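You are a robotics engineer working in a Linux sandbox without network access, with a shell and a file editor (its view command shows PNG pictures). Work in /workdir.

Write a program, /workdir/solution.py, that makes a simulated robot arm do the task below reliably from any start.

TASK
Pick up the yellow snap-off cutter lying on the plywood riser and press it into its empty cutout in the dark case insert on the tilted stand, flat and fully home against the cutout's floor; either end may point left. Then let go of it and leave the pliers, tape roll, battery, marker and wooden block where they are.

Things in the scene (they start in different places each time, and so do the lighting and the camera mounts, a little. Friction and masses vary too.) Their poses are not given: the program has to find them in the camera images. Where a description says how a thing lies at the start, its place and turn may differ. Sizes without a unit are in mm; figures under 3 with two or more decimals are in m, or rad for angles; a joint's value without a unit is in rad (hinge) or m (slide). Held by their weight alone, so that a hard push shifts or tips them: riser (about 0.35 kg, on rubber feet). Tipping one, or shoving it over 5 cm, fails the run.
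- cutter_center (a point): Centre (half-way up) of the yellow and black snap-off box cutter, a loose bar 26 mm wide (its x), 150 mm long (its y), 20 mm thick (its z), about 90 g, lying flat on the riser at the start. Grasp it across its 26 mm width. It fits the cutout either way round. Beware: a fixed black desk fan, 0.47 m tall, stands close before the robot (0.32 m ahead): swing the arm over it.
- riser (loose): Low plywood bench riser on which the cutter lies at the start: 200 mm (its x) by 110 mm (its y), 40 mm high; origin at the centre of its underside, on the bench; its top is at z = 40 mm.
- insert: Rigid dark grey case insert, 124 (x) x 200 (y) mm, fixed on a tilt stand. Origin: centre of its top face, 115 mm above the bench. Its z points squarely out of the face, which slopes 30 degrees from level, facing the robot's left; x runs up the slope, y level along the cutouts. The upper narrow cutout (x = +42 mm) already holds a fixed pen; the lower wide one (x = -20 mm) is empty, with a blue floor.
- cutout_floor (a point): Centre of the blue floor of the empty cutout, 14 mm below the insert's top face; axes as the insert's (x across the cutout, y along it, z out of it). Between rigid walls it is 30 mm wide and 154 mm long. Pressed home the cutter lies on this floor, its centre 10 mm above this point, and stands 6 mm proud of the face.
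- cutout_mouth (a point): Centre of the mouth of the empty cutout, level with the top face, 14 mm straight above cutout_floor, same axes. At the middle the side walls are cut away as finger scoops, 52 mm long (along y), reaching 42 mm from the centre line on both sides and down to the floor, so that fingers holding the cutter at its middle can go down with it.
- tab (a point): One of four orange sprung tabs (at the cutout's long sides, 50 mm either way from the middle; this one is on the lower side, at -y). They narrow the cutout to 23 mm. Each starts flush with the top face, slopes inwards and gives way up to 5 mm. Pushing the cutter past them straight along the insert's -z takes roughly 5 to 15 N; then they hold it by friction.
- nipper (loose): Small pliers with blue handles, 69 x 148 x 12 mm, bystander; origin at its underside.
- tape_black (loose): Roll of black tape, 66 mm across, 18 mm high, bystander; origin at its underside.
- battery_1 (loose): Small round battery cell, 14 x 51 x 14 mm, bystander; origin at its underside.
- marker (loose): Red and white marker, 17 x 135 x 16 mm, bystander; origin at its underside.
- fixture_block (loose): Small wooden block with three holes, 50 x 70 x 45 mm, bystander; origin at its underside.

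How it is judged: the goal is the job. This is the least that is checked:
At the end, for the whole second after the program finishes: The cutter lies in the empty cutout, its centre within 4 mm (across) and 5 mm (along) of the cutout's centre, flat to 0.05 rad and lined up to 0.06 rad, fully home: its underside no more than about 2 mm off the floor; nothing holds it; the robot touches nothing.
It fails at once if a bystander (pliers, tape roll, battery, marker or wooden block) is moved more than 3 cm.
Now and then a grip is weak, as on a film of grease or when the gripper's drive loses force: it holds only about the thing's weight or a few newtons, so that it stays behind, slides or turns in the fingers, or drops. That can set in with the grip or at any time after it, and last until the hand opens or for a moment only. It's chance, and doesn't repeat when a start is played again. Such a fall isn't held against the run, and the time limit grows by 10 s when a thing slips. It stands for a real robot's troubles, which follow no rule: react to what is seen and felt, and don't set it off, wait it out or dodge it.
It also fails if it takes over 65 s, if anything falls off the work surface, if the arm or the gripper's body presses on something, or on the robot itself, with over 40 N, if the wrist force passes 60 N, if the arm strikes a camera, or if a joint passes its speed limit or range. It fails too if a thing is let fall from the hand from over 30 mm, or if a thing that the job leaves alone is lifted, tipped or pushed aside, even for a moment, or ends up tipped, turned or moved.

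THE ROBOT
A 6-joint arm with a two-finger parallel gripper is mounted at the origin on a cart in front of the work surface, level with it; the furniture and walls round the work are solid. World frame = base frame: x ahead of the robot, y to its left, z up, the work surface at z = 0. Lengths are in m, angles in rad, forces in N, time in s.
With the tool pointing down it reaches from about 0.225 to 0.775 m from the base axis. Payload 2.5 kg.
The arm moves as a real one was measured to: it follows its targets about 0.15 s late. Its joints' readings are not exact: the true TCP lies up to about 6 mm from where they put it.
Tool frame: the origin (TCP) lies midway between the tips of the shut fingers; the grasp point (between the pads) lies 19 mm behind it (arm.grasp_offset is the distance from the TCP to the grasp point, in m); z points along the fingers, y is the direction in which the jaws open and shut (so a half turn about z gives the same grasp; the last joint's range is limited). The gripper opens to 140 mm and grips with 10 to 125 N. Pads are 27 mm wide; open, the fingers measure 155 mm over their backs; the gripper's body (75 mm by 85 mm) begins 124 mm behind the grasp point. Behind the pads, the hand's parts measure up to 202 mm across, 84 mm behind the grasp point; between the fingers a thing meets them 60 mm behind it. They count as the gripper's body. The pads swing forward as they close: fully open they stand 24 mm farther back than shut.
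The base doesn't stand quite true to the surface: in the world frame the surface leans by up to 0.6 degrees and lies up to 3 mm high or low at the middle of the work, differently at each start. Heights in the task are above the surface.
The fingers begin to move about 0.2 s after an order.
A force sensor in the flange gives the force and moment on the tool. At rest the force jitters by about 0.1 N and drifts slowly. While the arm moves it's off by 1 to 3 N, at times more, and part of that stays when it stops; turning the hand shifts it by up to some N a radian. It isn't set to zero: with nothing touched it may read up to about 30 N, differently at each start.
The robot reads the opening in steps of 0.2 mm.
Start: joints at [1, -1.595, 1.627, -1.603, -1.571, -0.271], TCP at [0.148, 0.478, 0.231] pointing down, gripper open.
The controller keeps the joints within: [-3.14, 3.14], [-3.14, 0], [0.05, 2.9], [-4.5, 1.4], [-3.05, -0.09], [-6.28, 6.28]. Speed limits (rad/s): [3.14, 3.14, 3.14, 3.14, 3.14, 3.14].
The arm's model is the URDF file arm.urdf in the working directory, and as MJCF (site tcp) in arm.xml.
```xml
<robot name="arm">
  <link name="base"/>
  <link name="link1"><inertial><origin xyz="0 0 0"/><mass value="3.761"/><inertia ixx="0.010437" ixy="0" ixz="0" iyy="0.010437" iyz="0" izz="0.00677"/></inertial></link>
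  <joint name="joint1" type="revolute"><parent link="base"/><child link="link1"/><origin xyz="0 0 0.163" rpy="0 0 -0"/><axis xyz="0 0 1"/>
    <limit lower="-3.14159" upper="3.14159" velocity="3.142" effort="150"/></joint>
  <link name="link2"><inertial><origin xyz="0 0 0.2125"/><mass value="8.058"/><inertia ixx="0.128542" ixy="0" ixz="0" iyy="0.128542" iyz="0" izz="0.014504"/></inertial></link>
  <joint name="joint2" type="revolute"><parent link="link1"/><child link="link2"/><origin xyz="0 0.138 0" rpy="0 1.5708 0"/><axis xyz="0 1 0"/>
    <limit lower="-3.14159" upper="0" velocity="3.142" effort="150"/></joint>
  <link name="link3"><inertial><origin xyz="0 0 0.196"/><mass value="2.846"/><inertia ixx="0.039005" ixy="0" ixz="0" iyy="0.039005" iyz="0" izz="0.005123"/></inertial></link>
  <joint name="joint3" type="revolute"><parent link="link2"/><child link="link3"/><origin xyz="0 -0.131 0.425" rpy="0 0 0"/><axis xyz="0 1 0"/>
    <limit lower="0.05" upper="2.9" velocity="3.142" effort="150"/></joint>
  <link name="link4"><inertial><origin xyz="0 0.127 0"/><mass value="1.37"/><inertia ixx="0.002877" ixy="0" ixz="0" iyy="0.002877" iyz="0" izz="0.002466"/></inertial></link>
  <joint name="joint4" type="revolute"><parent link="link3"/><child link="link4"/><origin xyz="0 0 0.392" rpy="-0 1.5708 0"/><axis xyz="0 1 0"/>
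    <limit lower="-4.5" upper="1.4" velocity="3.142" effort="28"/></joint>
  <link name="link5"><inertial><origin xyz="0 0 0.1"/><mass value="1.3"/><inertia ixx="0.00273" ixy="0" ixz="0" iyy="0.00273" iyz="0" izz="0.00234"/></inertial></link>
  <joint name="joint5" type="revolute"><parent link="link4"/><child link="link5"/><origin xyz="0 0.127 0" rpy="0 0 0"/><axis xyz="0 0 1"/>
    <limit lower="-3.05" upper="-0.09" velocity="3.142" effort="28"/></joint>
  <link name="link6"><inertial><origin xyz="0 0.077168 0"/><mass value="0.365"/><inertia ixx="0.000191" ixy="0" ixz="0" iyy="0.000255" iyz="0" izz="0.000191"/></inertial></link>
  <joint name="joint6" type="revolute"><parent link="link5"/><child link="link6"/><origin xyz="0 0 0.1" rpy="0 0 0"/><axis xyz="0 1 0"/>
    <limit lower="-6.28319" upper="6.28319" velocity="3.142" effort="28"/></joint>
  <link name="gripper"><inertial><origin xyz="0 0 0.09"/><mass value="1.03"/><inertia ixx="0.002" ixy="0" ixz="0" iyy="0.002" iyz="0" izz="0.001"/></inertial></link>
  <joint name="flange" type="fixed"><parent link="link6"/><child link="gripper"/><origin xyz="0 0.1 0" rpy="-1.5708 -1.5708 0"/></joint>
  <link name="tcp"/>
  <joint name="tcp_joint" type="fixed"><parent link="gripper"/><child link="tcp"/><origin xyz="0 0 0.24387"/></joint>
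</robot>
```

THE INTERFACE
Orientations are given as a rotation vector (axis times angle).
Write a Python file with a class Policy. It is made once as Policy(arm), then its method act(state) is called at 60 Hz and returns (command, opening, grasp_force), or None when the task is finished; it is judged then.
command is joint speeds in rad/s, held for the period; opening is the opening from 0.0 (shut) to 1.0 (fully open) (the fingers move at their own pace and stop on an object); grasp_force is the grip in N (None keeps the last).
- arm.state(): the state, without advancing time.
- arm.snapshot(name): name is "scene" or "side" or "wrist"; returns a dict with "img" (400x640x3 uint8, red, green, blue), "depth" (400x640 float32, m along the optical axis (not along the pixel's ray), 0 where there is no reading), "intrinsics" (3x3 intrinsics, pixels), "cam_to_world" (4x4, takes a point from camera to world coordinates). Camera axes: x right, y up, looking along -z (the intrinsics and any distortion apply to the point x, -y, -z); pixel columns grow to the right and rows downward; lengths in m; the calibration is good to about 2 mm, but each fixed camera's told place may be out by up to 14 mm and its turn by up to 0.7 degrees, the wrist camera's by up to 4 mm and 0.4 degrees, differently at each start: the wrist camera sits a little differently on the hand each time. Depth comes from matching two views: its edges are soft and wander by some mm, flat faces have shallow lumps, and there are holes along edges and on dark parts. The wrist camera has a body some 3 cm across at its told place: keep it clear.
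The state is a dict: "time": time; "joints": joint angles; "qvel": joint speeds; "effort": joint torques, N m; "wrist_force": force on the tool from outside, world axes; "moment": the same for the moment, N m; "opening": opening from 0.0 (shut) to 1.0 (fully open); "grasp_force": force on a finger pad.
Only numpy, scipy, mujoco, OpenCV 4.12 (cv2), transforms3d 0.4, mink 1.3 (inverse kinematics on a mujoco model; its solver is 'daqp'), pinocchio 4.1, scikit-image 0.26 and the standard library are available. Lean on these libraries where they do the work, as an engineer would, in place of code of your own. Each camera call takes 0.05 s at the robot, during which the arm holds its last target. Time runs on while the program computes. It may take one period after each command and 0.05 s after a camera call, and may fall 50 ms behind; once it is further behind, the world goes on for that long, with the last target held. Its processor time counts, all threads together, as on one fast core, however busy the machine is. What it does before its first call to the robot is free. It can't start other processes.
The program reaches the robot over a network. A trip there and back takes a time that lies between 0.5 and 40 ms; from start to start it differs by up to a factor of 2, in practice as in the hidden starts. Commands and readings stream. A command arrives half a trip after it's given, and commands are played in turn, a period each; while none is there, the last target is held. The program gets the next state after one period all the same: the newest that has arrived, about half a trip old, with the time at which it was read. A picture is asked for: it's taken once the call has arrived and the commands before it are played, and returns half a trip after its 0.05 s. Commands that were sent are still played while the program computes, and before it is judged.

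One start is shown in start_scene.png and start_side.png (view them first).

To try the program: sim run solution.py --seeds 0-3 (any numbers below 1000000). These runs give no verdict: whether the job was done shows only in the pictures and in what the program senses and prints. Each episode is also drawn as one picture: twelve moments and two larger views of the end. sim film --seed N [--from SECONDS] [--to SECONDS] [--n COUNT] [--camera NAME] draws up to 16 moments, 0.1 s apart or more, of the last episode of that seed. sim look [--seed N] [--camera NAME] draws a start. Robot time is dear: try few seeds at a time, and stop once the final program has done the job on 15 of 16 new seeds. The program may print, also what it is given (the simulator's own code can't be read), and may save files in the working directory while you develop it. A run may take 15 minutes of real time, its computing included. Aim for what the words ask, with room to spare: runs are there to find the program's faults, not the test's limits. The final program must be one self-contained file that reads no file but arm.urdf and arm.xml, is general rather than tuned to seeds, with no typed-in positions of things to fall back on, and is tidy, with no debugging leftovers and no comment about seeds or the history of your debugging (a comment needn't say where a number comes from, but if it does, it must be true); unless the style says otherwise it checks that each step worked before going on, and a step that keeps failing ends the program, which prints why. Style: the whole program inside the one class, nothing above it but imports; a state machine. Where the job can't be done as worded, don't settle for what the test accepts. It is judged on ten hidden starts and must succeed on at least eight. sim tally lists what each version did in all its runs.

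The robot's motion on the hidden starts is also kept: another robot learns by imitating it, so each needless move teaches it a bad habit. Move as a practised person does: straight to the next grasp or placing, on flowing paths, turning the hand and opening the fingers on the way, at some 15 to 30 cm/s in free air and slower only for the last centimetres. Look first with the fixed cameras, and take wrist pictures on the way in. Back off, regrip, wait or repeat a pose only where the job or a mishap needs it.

View /workdir/start_scene.png

View /workdir/start_side.png

```bash
cd /workdir; ls -la; cat arm.xml; sim --help; sim run --help; nproc
```

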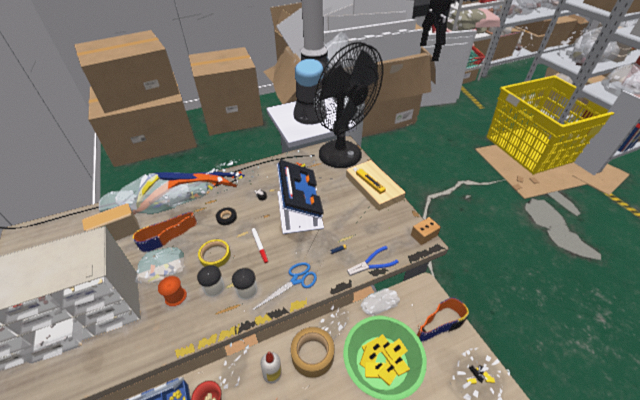

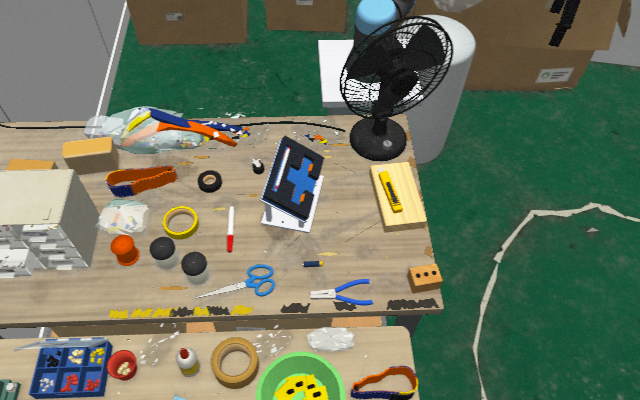

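```text
total 880
drwxr-xr-x  3 agent agent   4096 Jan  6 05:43 .
drwxr-xr-x 23 root  root    4096 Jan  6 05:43 ..
-rw-r--r--  1 agent agent   2854 Jan  1  1970 arm.urdf
-rw-r--r--  1 agent agent   1910 Jan  1  1970 arm.xml
drwxr-xr-x  2 agent agent   4096 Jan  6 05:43 pics
-rw-r--r--  1 agent agent 438809 Jan  1  1970 start_scene.png
-rw-r--r--  1 agent agent 436798 Jan  1  1970 start_side.png
<mujoco model="arm">
  <compiler angle="radian" eulerseq="XYZ"/>
  <worldbody>
    <body name="link1" pos="0 0 0.163" euler="0 0 -0">
      <joint name="joint1" axis="0 0 1" range="-3.14159 3.14159" armature="2.92"/>
      <inertial pos="0 0 0" mass="3.761" fullinertia="0.010437 0.010437 0.00677 0 0 0"/>
      <body name="link2" pos="0 0.138 0" euler="0 1.5708 0">
        <joint name="joint2" axis="0 1 0" range="-3.14159 0" armature="2.93"/>
        <inertial pos="0 0 0.2125" mass="8.058" fullinertia="0.128542 0.128542 0.014504 0 0 0"/>
        <body name="link3" pos="0 -0.131 0.425" euler="0 0 0">
          <joint name="joint3" axis="0 1 0" range="0.05 2.9" armature="2.59"/>
          <inertial pos="0 0 0.196" mass="2.846" fullinertia="0.039005 0.039005 0.005123 0 0 0"/>
          <body name="link4" pos="0 0 0.392" euler="-0 1.5708 0">
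            <joint name="joint4" axis="0 1 0" range="-4.5 1.4" armature="0.304"/>
            <inertial pos="0 0.127 0" mass="1.37" fullinertia="0.002877 0.002877 0.002466 0 0 0"/>
            <body name="link5" pos="0 0.127 0" euler="0 0 0">
              <joint name="joint5" axis="0 0 1" range="-3.05 -0.09" armature="0.299"/>
              <inertial pos="0 0 0.1" mass="1.3" fullinertia="0.00273 0.00273 0.00234 0 0 0"/>
              <body name="link6" pos="0 0 0.1" euler="0 0 0">
                <joint name="joint6" axis="0 1 0" range="-6.28319 6.28319" armature="0.292"/>
                <inertial pos="0 0.077168 0" mass="0.365" fullinertia="0.000191 0.000255 0.000191 0 0 0"/>
                <body name="gripper" pos="0 0.1 0" euler="-1.5708 -1.5708 0">
                  <inertial pos="0 0 0.090" mass="1.03" diaginertia="0.002 0.002 0.001"/>
                  <site name="tcp" pos="0 0 0.24387"/>
                </body>
              </body>
            </body>
          </body>
        </body>
      </body>
    </body>
  </worldbody>
</mujoco>usage: sim [-h] {run,look,film,tally} ...

positional arguments:
  {run,look,film,tally}

options:
  -h, --help            show this help message and exit
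usage: sim run [-h] [--seeds SEEDS] [--film] program

positional arguments:
  program

options:
  -h, --help     show this help message and exit
  --seeds SEEDS
  --film
4
```

```bash
cd /workdir; mkdir -p data; cat > grab.py <<'E'
import numpy as np, pickle, time, os
class Policy:
    def __init__(s, arm):
        s.arm=arm
    def act(s, st):
        d={n:s.arm.snapshot(n) for n in ("scene","side","wrist")}
        d['state']=st
        n=len([f for f in os.listdir('data') if f.startswith('g')])
        pickle.dump(d,open(f'data/g{n}.pkl','wb'))
        print(st, s.arm.grasp_offset, dir(s.arm))
        for k in ("scene","side","wrist"): print(k,d[k].keys(),d[k]['intrinsics'],d[k]['cam_to_world'])
        return None
E
sim run grab.py --seeds 0; sim look --help; sim film --help; ls pics data
```

```text
seed 0: ran (1.45 s)
  peaks (forces smoothed over 0.04 s; joint_speed as a share of its limit): {'wrist_N': 0.02, 'joint_speed': 0.0}
  printed:
    {'time': 0.0, 'joints': array([ 0.999696, -1.5945  ,  1.6272  , -1.6035  , -1.5708  , -0.271308]), 'qvel': array([ 0.00193629, -0.00086042, -0.00395747, -0.00099258, -0.00305169,
           -0.00019362]), 'effort': array([ 8.64375769e-04, -2.29402800e+01, -2.36760961e+01, -2.61284151e+00,
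           -9.23726357e-05,  1.73345461e-03]), 'wrist_force': array([  4.07319885,   7.17356022, -11.97392185]), 'moment': array([ 0.18405122, -0.23968355, -0.0804588 ]), 'grasp_force': 0.0, 'opening': 0.9994642857142856} 0.0188 ['Unreachable', '__class__', '__delattr__', '__dict__', '__dir__', '__doc__', '__eq__', '__format__', '__ge__', '__getattribute__', '__getstate__', '__gt__', '__hash__', '__init__', '__init_subclass__', '__le__', '__lt__', '__module__', '__ne__', '__new__', '__reduce__', '__reduce_ex__', '__repr__', '__setattr__', '__sizeof__', '__str__', '__subclasshook__', '__weakref__', 'grasp_offset', 'snapshot', 'state']
    scene dict_keys(['img', 'depth', 'intrinsics', 'cam_to_world']) [[346.18189851   0.         320.2991105 ]
     [  0.         346.18189851 196.95917245]
     [  0.           0.           1.        ]] [[ 0.41797382 -0.63241772  0.65218534  1.2702441 ]
     [ 0.90842373  0.29729106 -0.29391216 -0.54592795]
     [-0.00801361  0.71530822  0.69876314  0.83633897]
     [ 0.          0.          0.          1.        ]]
    side dict_keys(['img', 'depth', 'intrinsics', 'cam_to_world']) [[535.66980935   0.         310.03507649]
     [  0.         535.66980935 204.51127292]
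     [  0.           0.           1.        ]] [[ 5.32950663e-03 -8.21228979e-01  5.70573887e-01  1.34350495e+00]
     [ 9.99985415e-01  3.87749570e-03 -3.75957806e-03 -2.46137121e-01]
     [ 8.75076658e-04  5.70585602e-01  8.21237667e-01  1.17495800e+00]
     [ 0.00000000e+00  0.00000000e+00  0.00000000e+00  1.00000000e+00]]
    wrist dict_keys(['img', 'depth', 'intrinsics', 'cam_to_world']) [[402.6823575    0.         325.69080649]
     [  0.         402.6823575  196.18585321]
     [  0.           0.           1.        ]] [[ 9.55434641e-01  2.88781060e-01  6.12384377e-02  1.91649875e-01]
     [-2.95201596e-01  9.34074456e-01  2.00900293e-01  5.37187133e-01]
     [ 8.14939070e-04 -2.10024784e-01  9.77695723e-01  4.54306874e-01]
     [ 0.00000000e+00  0.00000000e+00  0.00000000e+00  1.00000000e+00]]
1 run
usage: sim look [-h] [--seed SEED] [--camera CAMERA]

options:
  -h, --help       show this help message and exit
  --seed SEED
  --camera CAMERA
usage: sim film [-h] [--seed SEED] [--from START] [--to STOP] [--n N]
                [--camera CAMERA]

options:
  -h, --help       show this help message and exit
  --seed SEED
  --from START
  --to STOP
  --n N
  --camera CAMERA
data:
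g0.pkl

pics:
```

```bash
cd /workdir; sim run grab.py --seeds 1-7 | grep seed; ls pics data; cat > viz.py <<'E'
import pickle,numpy as np,cv2
def cloud(s):
    K=s['intrinsics'];T=s['cam_to_world'];d=s['depth']
    v,u=np.mgrid[:400,:640]
    P=np.stack([(u-K[0,2])/K[0,0]*d,-(v-K[1,2])/K[1,1]*d,-d],-1)
    return P@T[:3,:3].T+T[:3,3]
if __name__=="__main__":
    rows=[];tops=[]
    for i in range(8):
        d=pickle.load(open(f'data/g{i}.pkl','rb'))
        rows.append(cv2.resize(d['side']['img'][0:320,200:520],None,fx=1.5,fy=1.5,interpolation=cv2.INTER_CUBIC))
        im=np.zeros((480,480,3),np.uint8)
        P=np.concatenate([cloud(d[n])[d[n]['depth']>0] for n in('scene','side')]);C=np.concatenate([d[n]['img'][d[n]['depth']>0] for n in('scene','side')])
        o=np.argsort(P[:,2]);P=P[o];C=C[o]
        m=P[:,2]>-.02
        for p,c in zip(P[m],C[m]):
            cv2.circle(im,(int((p[1]+.6)*480),int((p[0])*480)),1,c.tolist(),-1)
        tops.append(im)
    g=lambda r:np.vstack([np.hstack(r[:4]),np.hstack(r[4:])])[...,::-1]
    cv2.imwrite('a.png',g(rows));cv2.imwrite('b.png',g(tops))
    d=pickle.load(open(f'data/g0.pkl','rb'))
    cv2.imwrite('c.png',np.vstack([np.hstack([d[n]['img'][...,::-1],cv2.applyColorMap((d[n]['depth']*128).clip(0,255).astype('u1'),cv2.COLORMAP_TURBO)]) for n in('scene','side','wrist')]))
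E
python viz.py
```

View /workdir/a.png

View /workdir/b.png

View /workdir/c.png

```text
seed 1: ran (1.45 s)
seed 2: ran (1.45 s)
seed 3: ran (1.45 s)
seed 4: ran (1.45 s)
seed 5: ran (1.45 s)
seed 6: ran (1.45 s)
seed 7: ran (1.45 s)
data:
g0.pkl
g1.pkl
g2.pkl
g3.pkl
g4.pkl
g5.pkl
g6.pkl
g7.pkl

pics:
```

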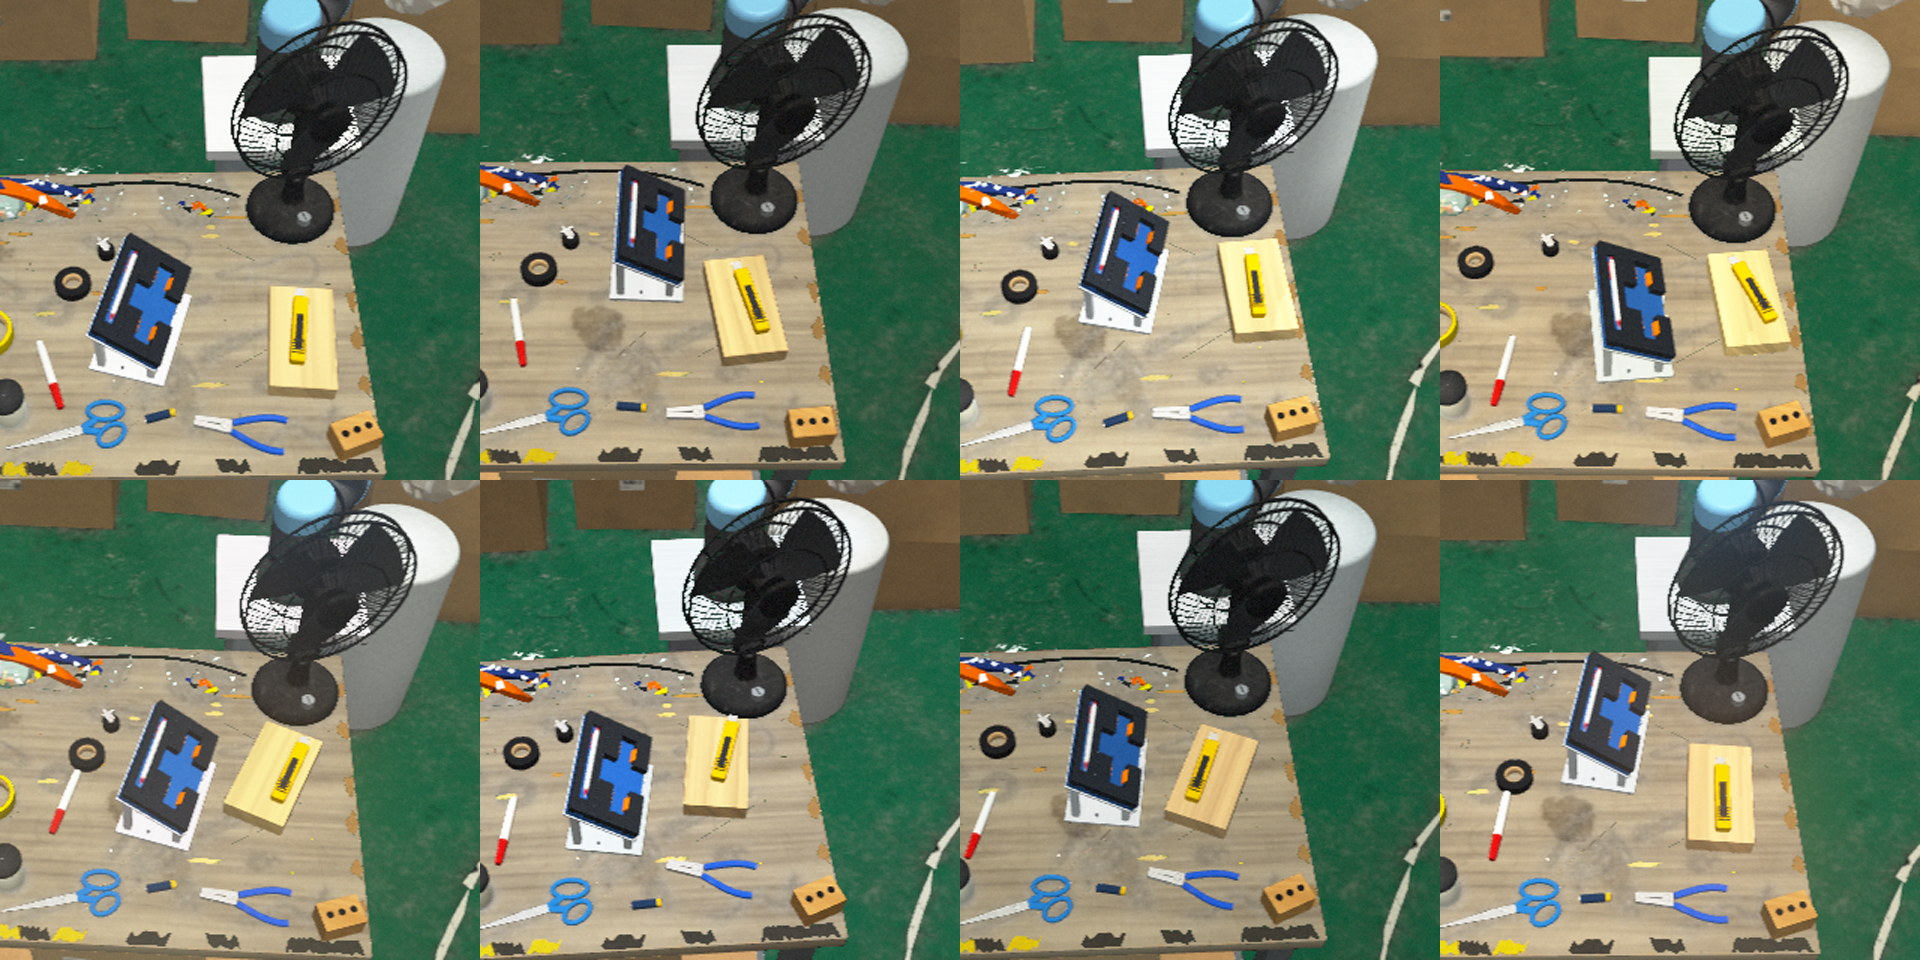

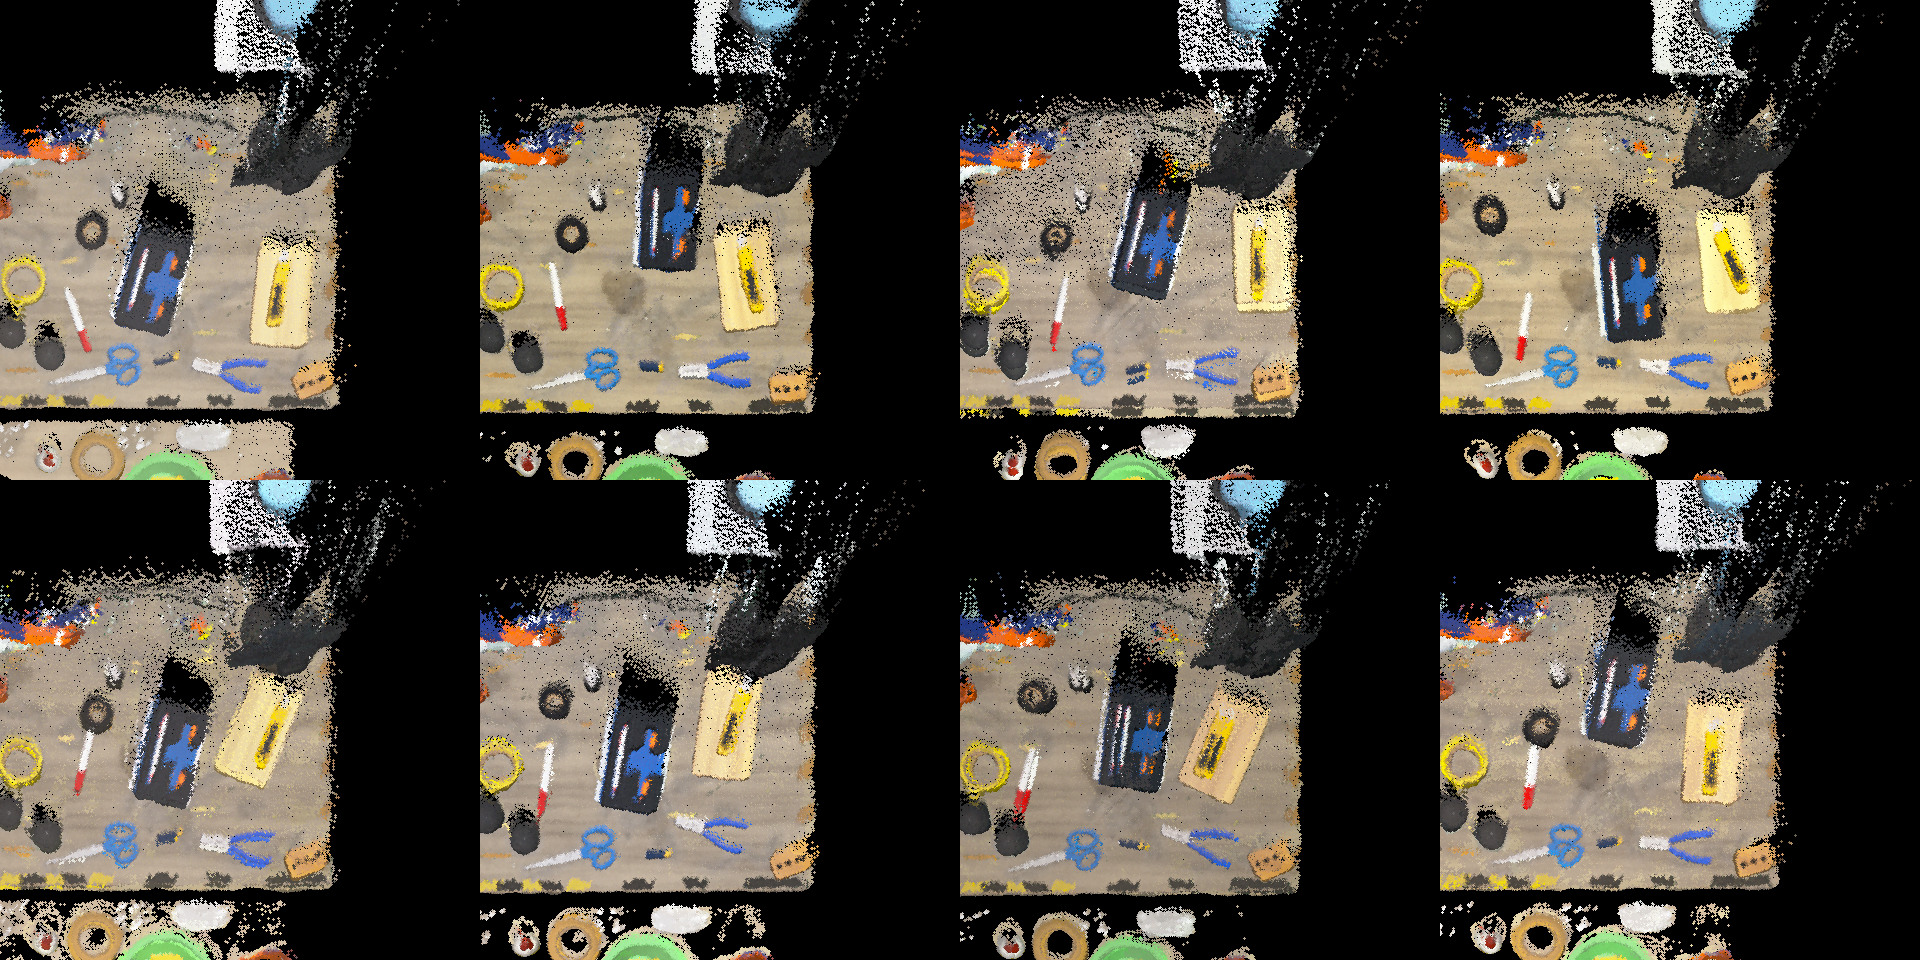

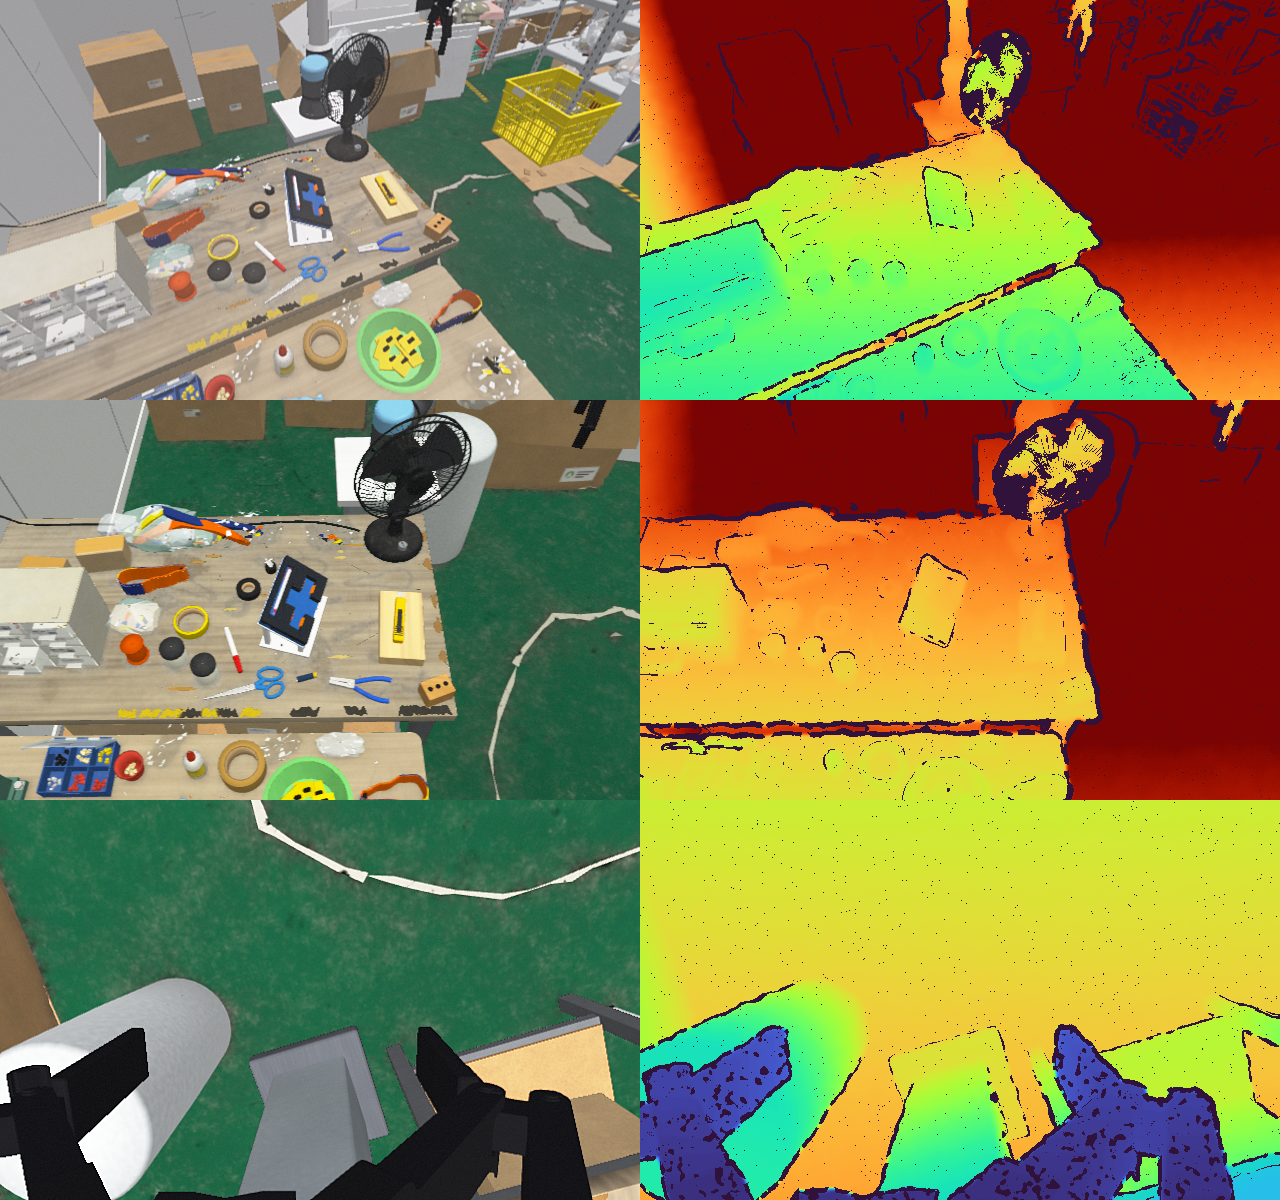

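```bash
cd /workdir; cat > geo.py <<'E'
import pickle,numpy as np,cv2,mujoco
from viz import cloud
np.set_printoptions(precision=4,suppress=True)
m=mujoco.MjModel.from_xml_path('arm.xml');D=mujoco.MjData(m)
def fk(q):
    D.qpos[:]=q;mujoco.mj_kinematics(m,D);T=np.eye(4);T[:3,:3]=D.site_xmat[0].reshape(3,3);T[:3,3]=D.site_xpos[0];return T
if __name__=="__main__":
  im=np.full((700,2100,3),255,np.uint8)
  for i in range(8):
    d=pickle.load(open(f'data/g{i}.pkl','rb'))
    T=fk(d['state']['joints'])
    if i==0:print(T)
    if i<4:print(np.linalg.inv(T)@d['wrist']['cam_to_world'],d['wrist']['intrinsics'].ravel())
    for n,col in(('scene',(255,0,0)),('side',(0,0,255))):
        P=cloud(d[n])[d[n]['depth']>0]
        P=P[(P[:,0]>0.1)&(P[:,0]<.55)&(abs(P[:,1])<.3)&(P[:,2]>.02)&(P[:,2]<.69)]
        for p in P:
            im[int(699-p[2]*1000),int(p[0]*1000)]=col
            im[int(699-p[2]*1000),int(1050+p[1]*1000)]=col
            if p[2]>.18: im[int(p[0]*1000),int(1750+p[1]*1000)]=col
  for k in range(0,700,100): im[k,:]=128
  for k in list(range(0,700,100))+list(range(750,2100,100)): im[:,k]=128
  cv2.imwrite('a.png',im)
E
python geo.py; python -c "import matplotlib"; sim look --seed 5 --camera scene; ls pics
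```

View /workdir/a.png

```text
[[ 0.2953  0.9554  0.      0.1477]
 [ 0.9554 -0.2953 -0.      0.4777]
 [-0.      0.     -1.      0.2312]
 [ 0.      0.      0.      1.    ]]
[[ 0.0001  0.9777  0.21    0.0698]
 [ 1.      0.0001 -0.0008  0.0245]
 [-0.0008  0.21   -0.9777 -0.2231]
 [ 0.      0.      0.      1.    ]] [402.6824   0.     325.6908   0.     402.6824 196.1859   0.       0.
   1.    ]
[[ 0.0001  0.9777  0.21    0.0698]
 [ 1.      0.     -0.0008  0.0245]
 [-0.0008  0.21   -0.9777 -0.2231]
 [ 0.      0.      0.      1.    ]] [402.6824   0.     325.6908   0.     402.6824 196.1859   0.       0.
   1.    ]
[[ 0.0001  0.9777  0.21    0.0698]
 [ 1.      0.0001 -0.0008  0.0245]
 [-0.0008  0.21   -0.9777 -0.2231]
 [ 0.      0.      0.      1.    ]] [402.6824   0.     325.6908   0.     402.6824 196.1859   0.       0.
   1.    ]
[[ 0.0001  0.9777  0.21    0.0698]
 [ 1.      0.     -0.0008  0.0245]
 [-0.0008  0.21   -0.9777 -0.2231]
 [ 0.      0.      0.      1.    ]] [402.6824   0.     325.6908   0.     402.6824 196.1859   0.       0.
   1.    ]
picture: /workdir/pics/look_1.png
look_1.png
Traceback (most recent call last):
  File "<string>", line 1, in <module>
    import matplotlib
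ModuleNotFoundError: No module named 'matplotlib'
```

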